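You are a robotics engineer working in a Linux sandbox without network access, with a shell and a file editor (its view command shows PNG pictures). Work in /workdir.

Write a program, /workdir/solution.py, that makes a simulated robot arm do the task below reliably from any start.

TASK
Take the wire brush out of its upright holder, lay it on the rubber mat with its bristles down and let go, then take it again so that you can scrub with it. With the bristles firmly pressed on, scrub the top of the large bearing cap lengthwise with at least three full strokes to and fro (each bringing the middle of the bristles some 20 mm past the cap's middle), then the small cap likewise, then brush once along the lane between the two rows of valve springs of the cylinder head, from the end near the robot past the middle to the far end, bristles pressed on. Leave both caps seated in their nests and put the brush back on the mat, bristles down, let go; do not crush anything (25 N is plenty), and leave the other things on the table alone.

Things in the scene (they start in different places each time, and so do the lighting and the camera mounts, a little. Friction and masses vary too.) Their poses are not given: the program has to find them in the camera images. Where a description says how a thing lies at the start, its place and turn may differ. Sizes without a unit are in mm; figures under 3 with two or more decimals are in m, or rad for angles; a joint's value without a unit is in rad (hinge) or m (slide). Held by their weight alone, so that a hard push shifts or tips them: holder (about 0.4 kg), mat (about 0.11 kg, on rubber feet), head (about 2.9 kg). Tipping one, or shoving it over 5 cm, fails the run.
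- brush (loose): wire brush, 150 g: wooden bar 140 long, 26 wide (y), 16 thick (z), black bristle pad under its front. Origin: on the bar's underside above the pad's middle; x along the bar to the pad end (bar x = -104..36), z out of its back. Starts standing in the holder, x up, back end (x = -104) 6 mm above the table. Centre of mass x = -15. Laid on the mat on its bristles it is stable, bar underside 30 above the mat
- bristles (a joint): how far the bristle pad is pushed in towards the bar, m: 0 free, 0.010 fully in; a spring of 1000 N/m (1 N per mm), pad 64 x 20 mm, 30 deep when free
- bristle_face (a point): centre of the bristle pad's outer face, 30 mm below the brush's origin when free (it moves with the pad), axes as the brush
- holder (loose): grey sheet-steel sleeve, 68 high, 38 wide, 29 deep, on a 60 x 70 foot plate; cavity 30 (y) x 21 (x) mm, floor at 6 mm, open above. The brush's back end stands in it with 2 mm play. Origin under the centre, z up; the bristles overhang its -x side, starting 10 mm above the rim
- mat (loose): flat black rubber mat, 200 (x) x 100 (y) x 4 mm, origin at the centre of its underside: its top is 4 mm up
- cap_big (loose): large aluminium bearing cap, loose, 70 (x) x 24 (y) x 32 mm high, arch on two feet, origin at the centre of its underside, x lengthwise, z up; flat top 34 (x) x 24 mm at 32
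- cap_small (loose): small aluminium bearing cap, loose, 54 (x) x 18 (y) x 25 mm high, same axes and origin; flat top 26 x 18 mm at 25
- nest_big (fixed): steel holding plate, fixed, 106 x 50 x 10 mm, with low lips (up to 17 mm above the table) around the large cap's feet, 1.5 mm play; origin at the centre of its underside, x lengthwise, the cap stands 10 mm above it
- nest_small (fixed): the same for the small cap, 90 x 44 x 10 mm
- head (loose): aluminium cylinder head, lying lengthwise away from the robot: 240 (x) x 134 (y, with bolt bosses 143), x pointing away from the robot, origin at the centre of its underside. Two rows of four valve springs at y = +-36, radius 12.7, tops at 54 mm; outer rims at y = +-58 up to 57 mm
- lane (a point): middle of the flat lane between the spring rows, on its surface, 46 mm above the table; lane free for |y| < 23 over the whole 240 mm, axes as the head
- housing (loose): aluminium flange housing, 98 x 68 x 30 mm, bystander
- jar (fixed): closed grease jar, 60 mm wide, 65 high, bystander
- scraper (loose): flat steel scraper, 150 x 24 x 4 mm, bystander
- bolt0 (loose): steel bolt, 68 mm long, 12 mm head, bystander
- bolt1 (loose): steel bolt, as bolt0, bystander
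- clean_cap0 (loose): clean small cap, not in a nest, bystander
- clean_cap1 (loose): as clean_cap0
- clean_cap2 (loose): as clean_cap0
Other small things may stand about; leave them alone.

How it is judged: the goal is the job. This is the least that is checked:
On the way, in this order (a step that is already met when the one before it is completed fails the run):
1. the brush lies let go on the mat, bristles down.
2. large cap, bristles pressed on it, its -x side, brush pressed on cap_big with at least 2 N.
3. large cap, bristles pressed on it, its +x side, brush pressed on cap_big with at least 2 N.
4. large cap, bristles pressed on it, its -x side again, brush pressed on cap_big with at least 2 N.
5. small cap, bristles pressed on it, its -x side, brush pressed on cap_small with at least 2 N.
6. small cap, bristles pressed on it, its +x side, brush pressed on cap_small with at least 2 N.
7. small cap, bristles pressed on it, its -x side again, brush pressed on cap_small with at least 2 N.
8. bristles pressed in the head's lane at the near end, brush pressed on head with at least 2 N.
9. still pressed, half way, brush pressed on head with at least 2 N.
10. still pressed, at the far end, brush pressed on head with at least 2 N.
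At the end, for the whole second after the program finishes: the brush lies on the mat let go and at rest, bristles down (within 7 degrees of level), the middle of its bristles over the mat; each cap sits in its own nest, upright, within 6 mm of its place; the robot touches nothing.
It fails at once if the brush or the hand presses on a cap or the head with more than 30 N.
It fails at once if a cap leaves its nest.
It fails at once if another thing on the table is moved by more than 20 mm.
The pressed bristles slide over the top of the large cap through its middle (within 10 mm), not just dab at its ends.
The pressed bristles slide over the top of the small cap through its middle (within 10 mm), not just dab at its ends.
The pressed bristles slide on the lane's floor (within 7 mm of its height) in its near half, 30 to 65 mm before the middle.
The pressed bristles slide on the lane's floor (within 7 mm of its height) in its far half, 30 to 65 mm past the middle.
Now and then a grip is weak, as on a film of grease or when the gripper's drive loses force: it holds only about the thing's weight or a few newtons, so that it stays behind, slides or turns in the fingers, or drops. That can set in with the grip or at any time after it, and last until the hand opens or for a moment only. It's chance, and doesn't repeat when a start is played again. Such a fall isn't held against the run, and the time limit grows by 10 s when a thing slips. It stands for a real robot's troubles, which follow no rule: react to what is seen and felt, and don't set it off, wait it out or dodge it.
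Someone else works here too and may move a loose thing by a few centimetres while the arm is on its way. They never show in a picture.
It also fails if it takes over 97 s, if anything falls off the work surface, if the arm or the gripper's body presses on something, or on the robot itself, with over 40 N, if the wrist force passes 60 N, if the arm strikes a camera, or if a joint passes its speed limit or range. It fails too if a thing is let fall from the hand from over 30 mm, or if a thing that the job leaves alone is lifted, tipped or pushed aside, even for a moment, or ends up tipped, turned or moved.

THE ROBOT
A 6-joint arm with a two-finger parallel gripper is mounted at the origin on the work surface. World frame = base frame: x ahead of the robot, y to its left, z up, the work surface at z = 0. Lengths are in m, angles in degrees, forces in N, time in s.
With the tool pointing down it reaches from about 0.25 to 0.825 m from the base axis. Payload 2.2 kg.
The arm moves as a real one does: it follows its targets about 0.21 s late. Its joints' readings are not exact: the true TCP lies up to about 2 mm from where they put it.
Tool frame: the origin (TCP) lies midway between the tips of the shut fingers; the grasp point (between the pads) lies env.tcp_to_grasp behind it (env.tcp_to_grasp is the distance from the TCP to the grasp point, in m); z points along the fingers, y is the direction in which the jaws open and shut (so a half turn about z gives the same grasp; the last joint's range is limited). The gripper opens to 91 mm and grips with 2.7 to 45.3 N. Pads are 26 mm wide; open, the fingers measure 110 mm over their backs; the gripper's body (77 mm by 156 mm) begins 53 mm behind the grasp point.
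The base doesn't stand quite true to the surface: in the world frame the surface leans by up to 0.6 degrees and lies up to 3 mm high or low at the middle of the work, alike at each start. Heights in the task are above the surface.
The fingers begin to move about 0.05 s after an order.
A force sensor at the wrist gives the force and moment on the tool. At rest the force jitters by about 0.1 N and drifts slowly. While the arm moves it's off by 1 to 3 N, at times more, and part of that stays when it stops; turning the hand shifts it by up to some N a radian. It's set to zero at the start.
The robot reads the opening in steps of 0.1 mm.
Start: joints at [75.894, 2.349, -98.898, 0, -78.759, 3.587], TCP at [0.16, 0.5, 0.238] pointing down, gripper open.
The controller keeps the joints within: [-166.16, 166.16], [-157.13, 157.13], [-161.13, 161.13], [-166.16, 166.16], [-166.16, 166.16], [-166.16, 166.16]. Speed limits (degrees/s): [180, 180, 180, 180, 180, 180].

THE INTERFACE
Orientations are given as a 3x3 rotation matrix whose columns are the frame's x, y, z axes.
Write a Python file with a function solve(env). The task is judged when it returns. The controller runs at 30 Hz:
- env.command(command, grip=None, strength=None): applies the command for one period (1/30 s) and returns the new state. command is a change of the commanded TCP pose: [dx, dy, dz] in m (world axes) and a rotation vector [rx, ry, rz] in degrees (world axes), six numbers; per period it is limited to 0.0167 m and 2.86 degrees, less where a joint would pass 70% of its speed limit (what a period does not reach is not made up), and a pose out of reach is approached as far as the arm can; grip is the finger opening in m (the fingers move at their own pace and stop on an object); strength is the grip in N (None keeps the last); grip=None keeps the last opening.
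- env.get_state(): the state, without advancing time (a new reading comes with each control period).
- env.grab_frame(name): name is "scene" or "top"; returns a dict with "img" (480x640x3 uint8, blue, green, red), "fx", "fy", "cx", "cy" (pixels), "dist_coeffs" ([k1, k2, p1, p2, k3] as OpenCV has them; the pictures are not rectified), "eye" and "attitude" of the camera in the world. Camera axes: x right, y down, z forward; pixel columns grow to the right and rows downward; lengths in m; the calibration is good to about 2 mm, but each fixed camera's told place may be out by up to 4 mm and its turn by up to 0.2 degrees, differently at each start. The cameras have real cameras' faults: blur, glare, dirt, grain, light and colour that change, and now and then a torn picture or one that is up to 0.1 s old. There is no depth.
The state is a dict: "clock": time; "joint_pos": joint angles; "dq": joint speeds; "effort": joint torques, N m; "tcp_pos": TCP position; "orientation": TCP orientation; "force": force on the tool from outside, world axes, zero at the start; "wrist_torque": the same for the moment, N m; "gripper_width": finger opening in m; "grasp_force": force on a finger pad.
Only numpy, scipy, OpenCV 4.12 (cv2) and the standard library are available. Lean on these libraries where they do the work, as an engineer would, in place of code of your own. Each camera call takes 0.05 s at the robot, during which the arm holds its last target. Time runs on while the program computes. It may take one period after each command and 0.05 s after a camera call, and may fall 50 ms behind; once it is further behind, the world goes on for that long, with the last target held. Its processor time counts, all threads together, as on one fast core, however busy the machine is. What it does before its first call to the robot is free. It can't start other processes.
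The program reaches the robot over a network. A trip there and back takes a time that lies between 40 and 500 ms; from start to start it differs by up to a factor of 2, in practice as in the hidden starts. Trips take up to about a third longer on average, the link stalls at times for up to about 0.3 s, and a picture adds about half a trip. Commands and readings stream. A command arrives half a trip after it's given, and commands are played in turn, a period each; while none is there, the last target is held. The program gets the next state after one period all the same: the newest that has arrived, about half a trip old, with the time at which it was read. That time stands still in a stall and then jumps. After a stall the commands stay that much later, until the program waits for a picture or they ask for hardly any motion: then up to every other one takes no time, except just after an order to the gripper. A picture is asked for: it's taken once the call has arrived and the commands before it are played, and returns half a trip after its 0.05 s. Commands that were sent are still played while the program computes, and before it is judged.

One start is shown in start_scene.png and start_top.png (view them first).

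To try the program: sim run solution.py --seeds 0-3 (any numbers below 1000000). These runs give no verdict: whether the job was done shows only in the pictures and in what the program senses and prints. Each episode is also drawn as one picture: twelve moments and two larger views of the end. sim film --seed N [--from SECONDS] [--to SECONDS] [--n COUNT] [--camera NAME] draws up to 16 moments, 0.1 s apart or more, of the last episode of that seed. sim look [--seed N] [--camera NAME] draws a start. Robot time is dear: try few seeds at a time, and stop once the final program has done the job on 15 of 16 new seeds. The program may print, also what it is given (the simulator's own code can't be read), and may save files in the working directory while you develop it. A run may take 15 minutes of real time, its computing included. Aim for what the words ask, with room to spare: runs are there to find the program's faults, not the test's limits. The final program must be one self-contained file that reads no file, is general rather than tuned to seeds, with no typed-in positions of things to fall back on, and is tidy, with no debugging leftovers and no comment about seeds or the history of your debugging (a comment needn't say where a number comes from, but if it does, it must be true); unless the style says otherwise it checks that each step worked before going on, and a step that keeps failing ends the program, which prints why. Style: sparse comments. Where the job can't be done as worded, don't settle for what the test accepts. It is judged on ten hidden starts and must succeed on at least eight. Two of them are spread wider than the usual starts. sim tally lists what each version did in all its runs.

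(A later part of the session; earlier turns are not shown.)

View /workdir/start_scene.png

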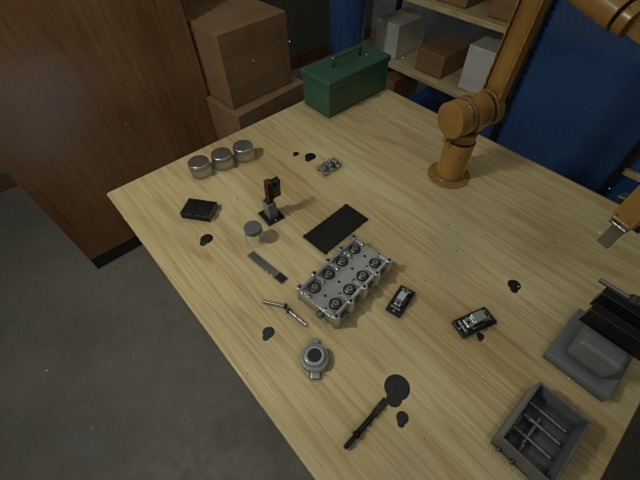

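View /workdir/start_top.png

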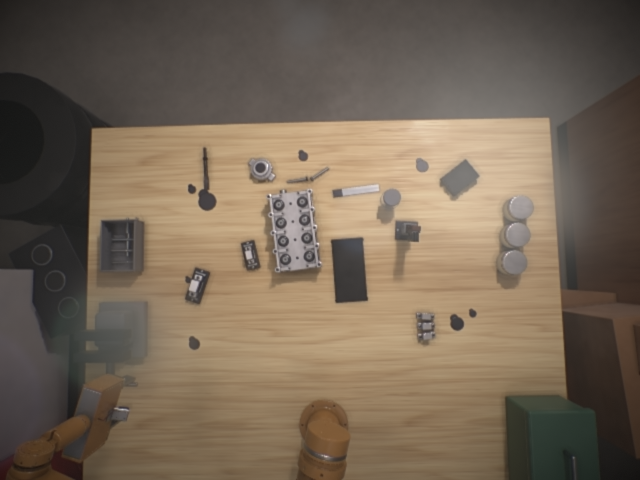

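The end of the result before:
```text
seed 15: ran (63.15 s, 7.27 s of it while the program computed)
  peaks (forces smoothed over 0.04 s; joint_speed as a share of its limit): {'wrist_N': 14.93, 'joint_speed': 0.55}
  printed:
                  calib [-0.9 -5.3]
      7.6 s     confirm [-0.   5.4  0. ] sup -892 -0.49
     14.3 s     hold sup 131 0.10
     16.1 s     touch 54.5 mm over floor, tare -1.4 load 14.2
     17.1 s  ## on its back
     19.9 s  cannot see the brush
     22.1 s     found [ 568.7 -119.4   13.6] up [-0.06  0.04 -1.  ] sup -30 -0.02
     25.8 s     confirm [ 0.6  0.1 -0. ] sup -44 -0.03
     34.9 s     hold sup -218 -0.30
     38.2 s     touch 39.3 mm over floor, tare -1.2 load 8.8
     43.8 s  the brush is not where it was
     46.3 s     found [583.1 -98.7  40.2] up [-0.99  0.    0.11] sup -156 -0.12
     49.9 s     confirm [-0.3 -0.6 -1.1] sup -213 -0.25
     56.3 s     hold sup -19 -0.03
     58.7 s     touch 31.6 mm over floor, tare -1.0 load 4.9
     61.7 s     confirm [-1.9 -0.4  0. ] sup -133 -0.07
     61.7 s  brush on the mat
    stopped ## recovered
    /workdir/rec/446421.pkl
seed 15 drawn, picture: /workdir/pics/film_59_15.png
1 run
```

```bash
cd /workdir && python3 -m pyflakes solution.py 2>/dev/null; python3 - <<'E'
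import re,ast,collections
s=open('/workdir/solution.py').read()
c=collections.Counter(re.findall(r'[A-Za-z_]\w*',s))
t=ast.parse(s)
names={n.name for n in ast.walk(t) if isinstance(n,(ast.FunctionDef,ast.ClassDef))}|{n.id for n in ast.walk(t) if isinstance(n,ast.Name) and isinstance(n.ctx,ast.Store)}|{n.attr for n in ast.walk(t) if isinstance(n,ast.Attribute) and isinstance(n.ctx,ast.Store)}
print([n for n in names if c[n]<2])
E
sim run solution.py --seeds 200-203
```

```text
[]
seed 200: ran (61.93 s, 2.17 s of it while the program computed)
  peaks (forces smoothed over 0.04 s; joint_speed as a share of its limit): {'wrist_N': 9.41, 'joint_speed': 0.52}
  printed:
     20.4 s  brush on the mat
     35.0 s  large cap brushed, pressing with 6.8 N
     44.6 s  small cap brushed, pressing with 7.2 N
     53.0 s  head brushed, pressing with 7.0 N
     60.5 s  brush on the mat
    job done
seed 201: ran (61.43 s, 3.21 s of it while the program computed)
  peaks (forces smoothed over 0.04 s; joint_speed as a share of its limit): {'wrist_N': 8.98, 'joint_speed': 0.52}
  printed:
     21.5 s  brush on the mat
     34.4 s  large cap brushed, pressing with 6.7 N
     44.4 s  small cap brushed, pressing with 7.7 N
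     53.1 s  head brushed, pressing with 7.3 N
     60.0 s  brush on the mat
    job done
seed 202: ran (63.91 s, 2.77 s of it while the program computed)
  peaks (forces smoothed over 0.04 s; joint_speed as a share of its limit): {'wrist_N': 8.93, 'joint_speed': 0.51}
  printed:
     20.7 s  brush on the mat
     35.8 s  large cap brushed, pressing with 6.9 N
     46.4 s  small cap brushed, pressing with 6.8 N
     54.5 s  head brushed, pressing with 7.0 N
     62.5 s  brush on the mat
    job done
seed 203: ran (64.18 s, 2.21 s of it while the program computed)
  peaks (forces smoothed over 0.04 s; joint_speed as a share of its limit): {'wrist_N': 8.76, 'joint_speed': 0.52}; upsets: ['mat was moved 23 mm at 11.9 s']
  printed:
     13.0 s  the mat has moved by 22 mm
     20.5 s  brush on the mat
     35.9 s  large cap brushed, pressing with 6.9 N
     47.0 s  small cap brushed, pressing with 6.7 N
     55.5 s  head brushed, pressing with 6.9 N
     62.8 s  brush on the mat
    job done
seed 200 drawn, picture: /workdir/pics/film_63_200.png
seed 201 drawn, picture: /workdir/pics/film_63_201.png
seed 202 drawn, picture: /workdir/pics/film_63_202.png
seed 203 drawn, picture: /workdir/pics/film_63_203.png
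4 run
```

```bash
cd /workdir && cat > ends.py <<'E'
import sys,glob,cv2,numpy as np,os
r=[cv2.imread(max(glob.glob('pics/film_*_%s.png'%s),key=os.path.getmtime))[675:] for s in sys.argv[1:]]
r=[cv2.resize(np.hstack([a[120:380,120:480],a[110:370,720:1080]]),None,fx=1.3,fy=1.3,interpolation=cv2.INTER_CUBIC) for a in r]
for a,s in zip(r,sys.argv[1:]): cv2.putText(a,s,(4,20),0,.7,(0,255,255),2)
cv2.imwrite('t.png',np.vstack([np.hstack(r[i:i+2]) for i in range(0,len(r),2)]))
E
python3 ends.py 200 201 202 203
```

View /workdir/t.png

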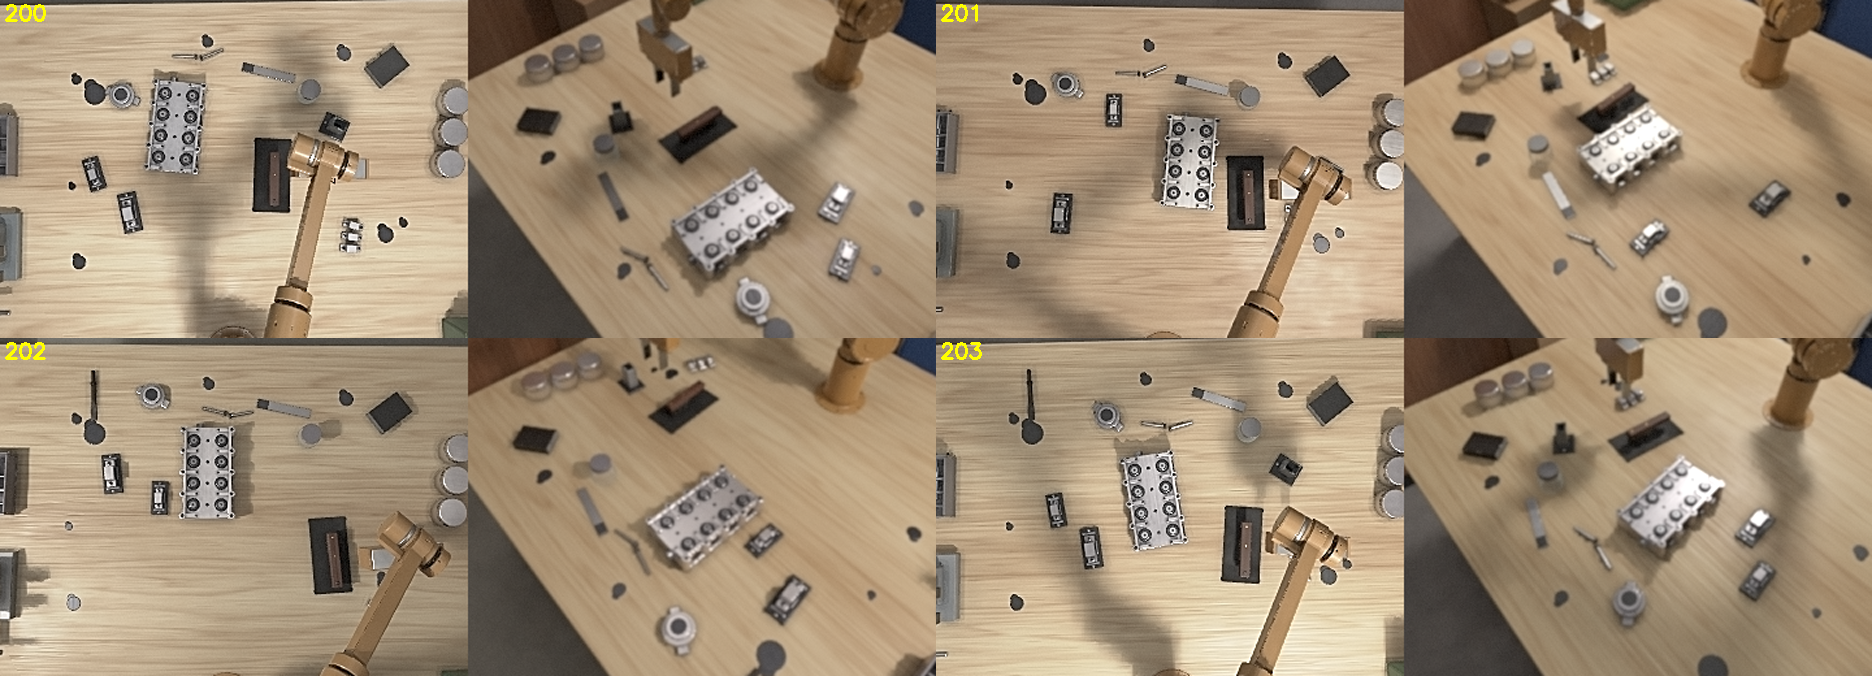

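```bash
cd /workdir && sim run solution.py --seeds 204-209 && python3 ends.py 204 205 206 207 208 209
```

View /workdir/t.png

```text
seed 204: ran (58.69 s, 2.33 s of it while the program computed)
  peaks (forces smoothed over 0.04 s; joint_speed as a share of its limit): {'wrist_N': 9.44, 'joint_speed': 0.46}
  printed:
     19.1 s  brush on the mat
     31.4 s  large cap brushed, pressing with 7.4 N
     42.2 s  small cap brushed, pressing with 6.9 N
     50.6 s  head brushed, pressing with 8.0 N
     57.3 s  brush on the mat
    job done
seed 205: ran (60.6 s, 2.6 s of it while the program computed)
  peaks (forces smoothed over 0.04 s; joint_speed as a share of its limit): {'wrist_N': 9.59, 'joint_speed': 0.51}; upsets: ['mat was moved 21 mm at 6.8 s']
  printed:
     12.5 s  the mat has moved by 6 mm
     19.9 s  brush on the mat
     33.1 s  large cap brushed, pressing with 6.8 N
     42.6 s  small cap brushed, pressing with 7.4 N
     51.1 s  head brushed, pressing with 8.6 N
     54.0 s  the mat has moved by 7 mm
     59.2 s  brush on the mat
    job done
seed 206: ran (62.76 s, 2.9 s of it while the program computed)
  peaks (forces smoothed over 0.04 s; joint_speed as a share of its limit): {'wrist_N': 8.34, 'joint_speed': 0.51}; upsets: ['mat was moved 22 mm at 13.5 s']
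  printed:
     14.7 s  the mat has moved by 21 mm
     22.2 s  brush on the mat
     35.2 s  large cap brushed, pressing with 6.6 N
     44.9 s  small cap brushed, pressing with 7.3 N
     53.9 s  head brushed, pressing with 6.7 N
     61.4 s  brush on the mat
    job done
seed 207: ran (58.99 s, 3.08 s of it while the program computed)
  peaks (forces smoothed over 0.04 s; joint_speed as a share of its limit): {'wrist_N': 7.65, 'joint_speed': 0.45}; upsets: ['mat was moved 16 mm at 5.2 s']
  printed:
     14.1 s  the mat has moved by 15 mm
     19.7 s  brush on the mat
     33.5 s  large cap brushed, pressing with 6.8 N
     42.8 s  small cap brushed, pressing with 6.7 N
     50.5 s  head brushed, pressing with 7.4 N
     57.6 s  brush on the mat
    job done
seed 208: ran (60.33 s, 2.52 s of it while the program computed)
  peaks (forces smoothed over 0.04 s; joint_speed as a share of its limit): {'wrist_N': 7.43, 'joint_speed': 0.5}
  printed:
     19.9 s  brush on the mat
     33.2 s  large cap brushed, pressing with 6.2 N
     43.1 s  small cap brushed, pressing with 6.6 N
     51.7 s  head brushed, pressing with 7.1 N
     58.8 s  brush on the mat
    job done
seed 209: ran (71.9 s, 3.19 s of it while the program computed)
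  peaks (forces smoothed over 0.04 s; joint_speed as a share of its limit): {'wrist_N': 6.99, 'joint_speed': 0.54}
  printed:
     10.1 s  the brush slipped out of the fingers
     29.5 s  brush on the mat
     43.3 s  large cap brushed, pressing with 7.0 N
     52.9 s  small cap brushed, pressing with 6.7 N
     63.1 s  head brushed, pressing with 7.0 N
     70.5 s  brush on the mat
    job done
seed 204 drawn, picture: /workdir/pics/film_69_204.png
seed 205 drawn, picture: /workdir/pics/film_69_205.png
seed 206 drawn, picture: /workdir/pics/film_69_206.png
seed 207 drawn, picture: /workdir/pics/film_69_207.png
seed 208 drawn, picture: /workdir/pics/film_69_208.png
seed 209 drawn, picture: /workdir/pics/film_69_209.png
6 run
```

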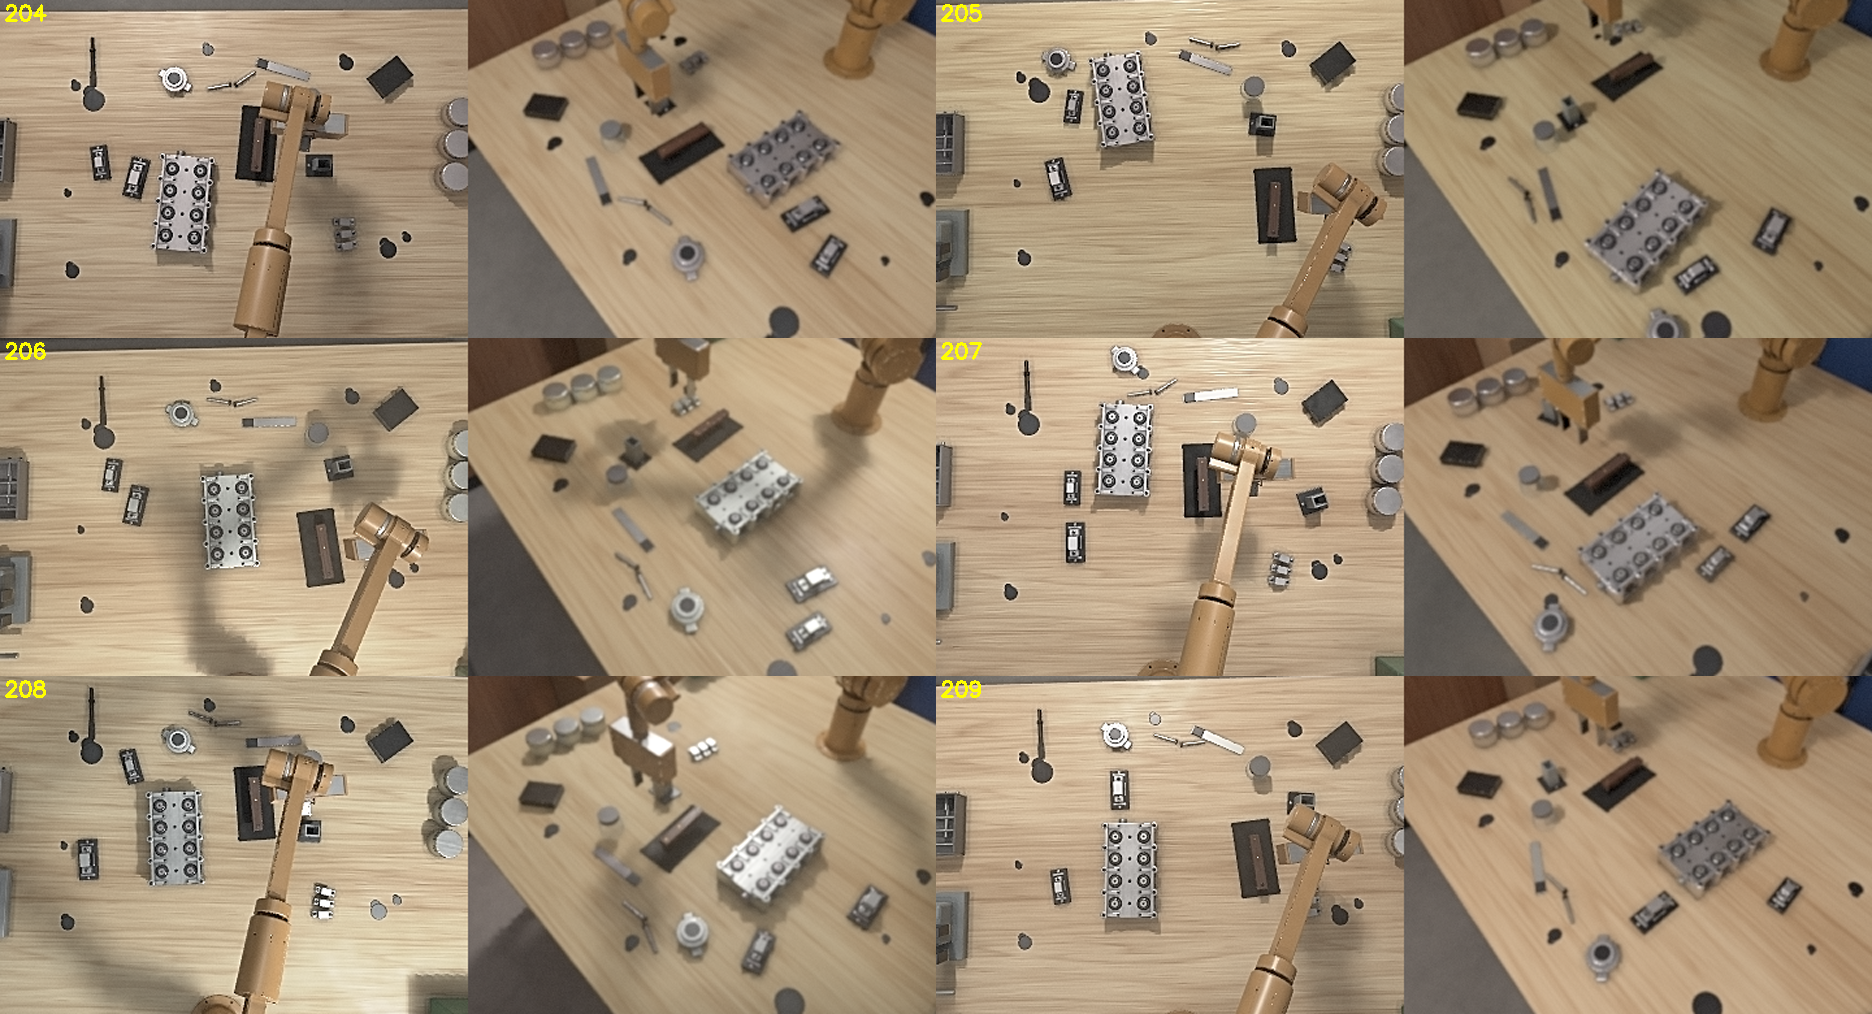

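```bash
cd /workdir && sim run solution.py --seeds 210-215 && python3 ends.py 210 211 212 213 214 215; sim tally | tail -3
```

View /workdir/t.png

```text
seed 210: ran (58.36 s, 2.46 s of it while the program computed)
  peaks (forces smoothed over 0.04 s; joint_speed as a share of its limit): {'wrist_N': 8.68, 'joint_speed': 0.49}; upsets: ['mat was moved 23 mm at 4.5 s']
  printed:
     12.5 s  the mat has moved by 24 mm
     17.8 s  brush on the mat
     31.4 s  large cap brushed, pressing with 7.3 N
     41.0 s  small cap brushed, pressing with 7.5 N
     49.3 s  head brushed, pressing with 6.8 N
     57.0 s  brush on the mat
    job done
seed 211: ran (80.42 s, 3.59 s of it while the program computed)
  peaks (forces smoothed over 0.04 s; joint_speed as a share of its limit): {'wrist_N': 4.43, 'joint_speed': 0.45}; upsets: ['mat was moved 22 mm at 8.5 s']
  printed:
     14.5 s  the mat has moved by 21 mm
     20.3 s  brush on the mat
     27.4 s  large cap: met nothing on the way down
     34.9 s  brush on the mat
     42.1 s  large cap: met nothing on the way down
     49.6 s  brush on the mat
     56.8 s  large cap: met nothing on the way down
     64.2 s  brush on the mat
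     71.4 s  large cap: met nothing on the way down
     79.0 s  brush on the mat
    stopped: brushing the large cap keeps failing: met nothing on the way down
seed 212: ran (60.88 s, 3.92 s of it while the program computed)
  peaks (forces smoothed over 0.04 s; joint_speed as a share of its limit): {'wrist_N': 7.76, 'joint_speed': 0.4}
  printed:
     20.7 s  brush on the mat
     33.6 s  large cap brushed, pressing with 6.6 N
     43.3 s  small cap brushed, pressing with 6.7 N
     52.0 s  head brushed, pressing with 7.1 N
     59.5 s  brush on the mat
    job done
seed 213: ran (67.97 s, 5.2 s of it while the program computed)
  peaks (forces smoothed over 0.04 s; joint_speed as a share of its limit): {'wrist_N': 8.08, 'joint_speed': 0.55}
  printed:
     10.5 s  the brush slipped out of the fingers
     28.4 s  brush on the mat
     40.3 s  large cap brushed, pressing with 6.7 N
     51.2 s  small cap brushed, pressing with 6.7 N
     60.1 s  head brushed, pressing with 7.0 N
     66.6 s  brush on the mat
    job done
seed 214: ran (60.12 s, 2.62 s of it while the program computed)
  peaks (forces smoothed over 0.04 s; joint_speed as a share of its limit): {'wrist_N': 6.99, 'joint_speed': 0.43}; upsets: ['mat was moved 24 mm at 5.3 s']
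  printed:
     14.3 s  the mat has moved by 23 mm
     20.2 s  brush on the mat
     33.2 s  large cap brushed, pressing with 6.6 N
     42.4 s  small cap brushed, pressing with 6.6 N
     51.0 s  head brushed, pressing with 6.9 N
     58.7 s  brush on the mat
    job done
seed 215: ran (59.36 s, 2.57 s of it while the program computed)
  peaks (forces smoothed over 0.04 s; joint_speed as a share of its limit): {'wrist_N': 9.44, 'joint_speed': 0.45}; upsets: ['mat was moved 25 mm at 4.8 s']
  printed:
     13.9 s  the mat has moved by 35 mm
     19.5 s  brush on the mat
     32.7 s  large cap brushed, pressing with 7.5 N
     41.8 s  small cap brushed, pressing with 6.7 N
     50.5 s  head brushed, pressing with 8.5 N
     52.8 s  the mat has moved by 14 mm
     58.0 s  brush on the mat
    job done
seed 210 drawn, picture: /workdir/pics/film_75_210.png
seed 211 drawn, picture: /workdir/pics/film_75_211.png
seed 212 drawn, picture: /workdir/pics/film_75_212.png
seed 213 drawn, picture: /workdir/pics/film_75_213.png
seed 214 drawn, picture: /workdir/pics/film_75_214.png
seed 215 drawn, picture: /workdir/pics/film_75_215.png
6 run
version 23, t2.py: 1 runs, on seeds 15; peak wrist force 16 N, highest fall 1 mm, largest shift of a thing to be left alone 0 mm
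version 24, t2.py: 1 runs, on seeds 15; peak wrist force 15 N, highest fall 1 mm, largest shift of a thing to be left alone 0 mm
version 25, solution.py as it stands: 16 runs, on seeds 200-215; peak wrist force 10 N, highest fall 0 mm, largest shift of a thing to be left alone 4 mm
```

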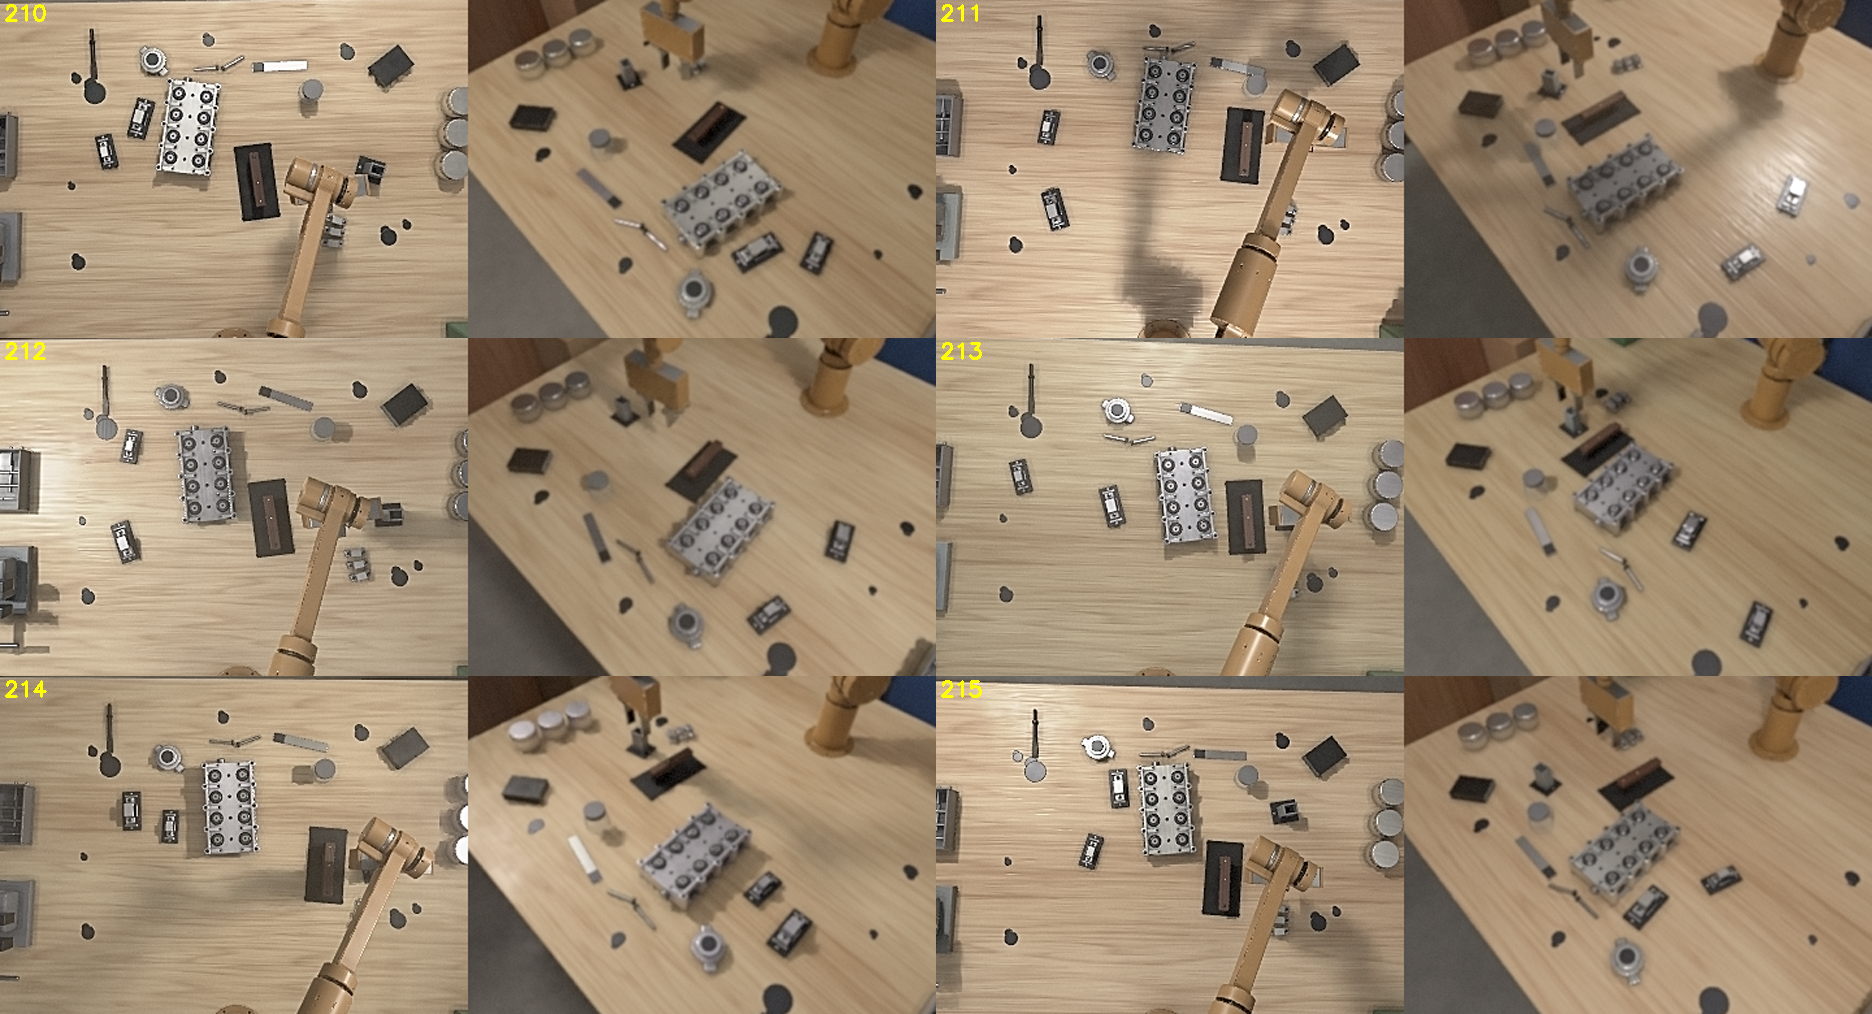

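```bash
cd /workdir && sim film --seed 211 --from 23 --to 27.5 --n 4 --camera scene; sim look --seed 211 --camera top; sim look --seed 211 --camera scene; ls -t pics | head -4
```

```text
picture: /workdir/pics/part_3_211.png
picture: /workdir/pics/look_2.png
picture: /workdir/pics/look_3.png
look_3.png
look_2.png
part_3_211.png
film_75_215.png
```

View /workdir/pics/part_3_211.png

View /workdir/pics/look_3.png

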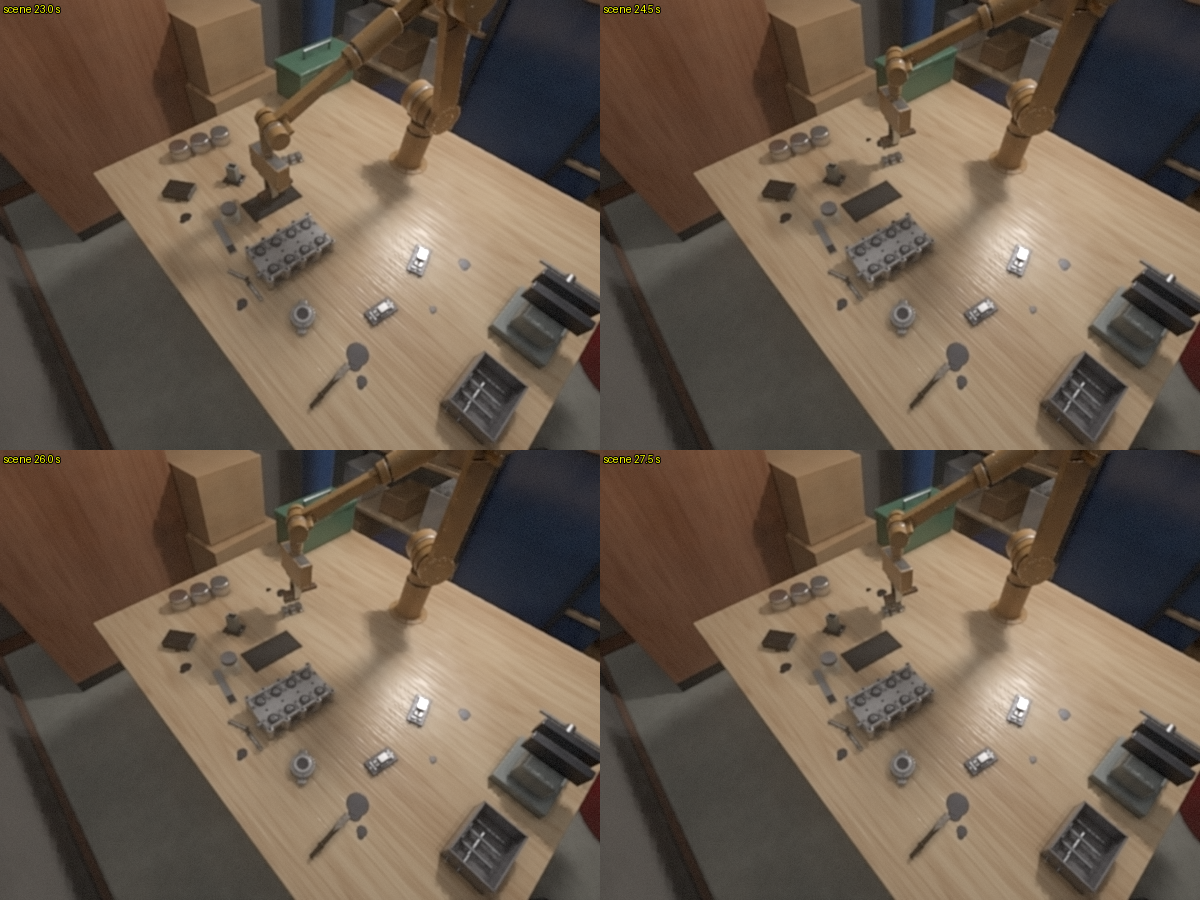

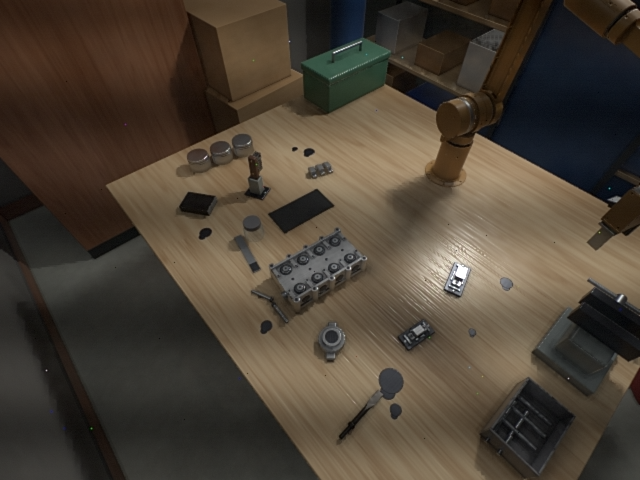

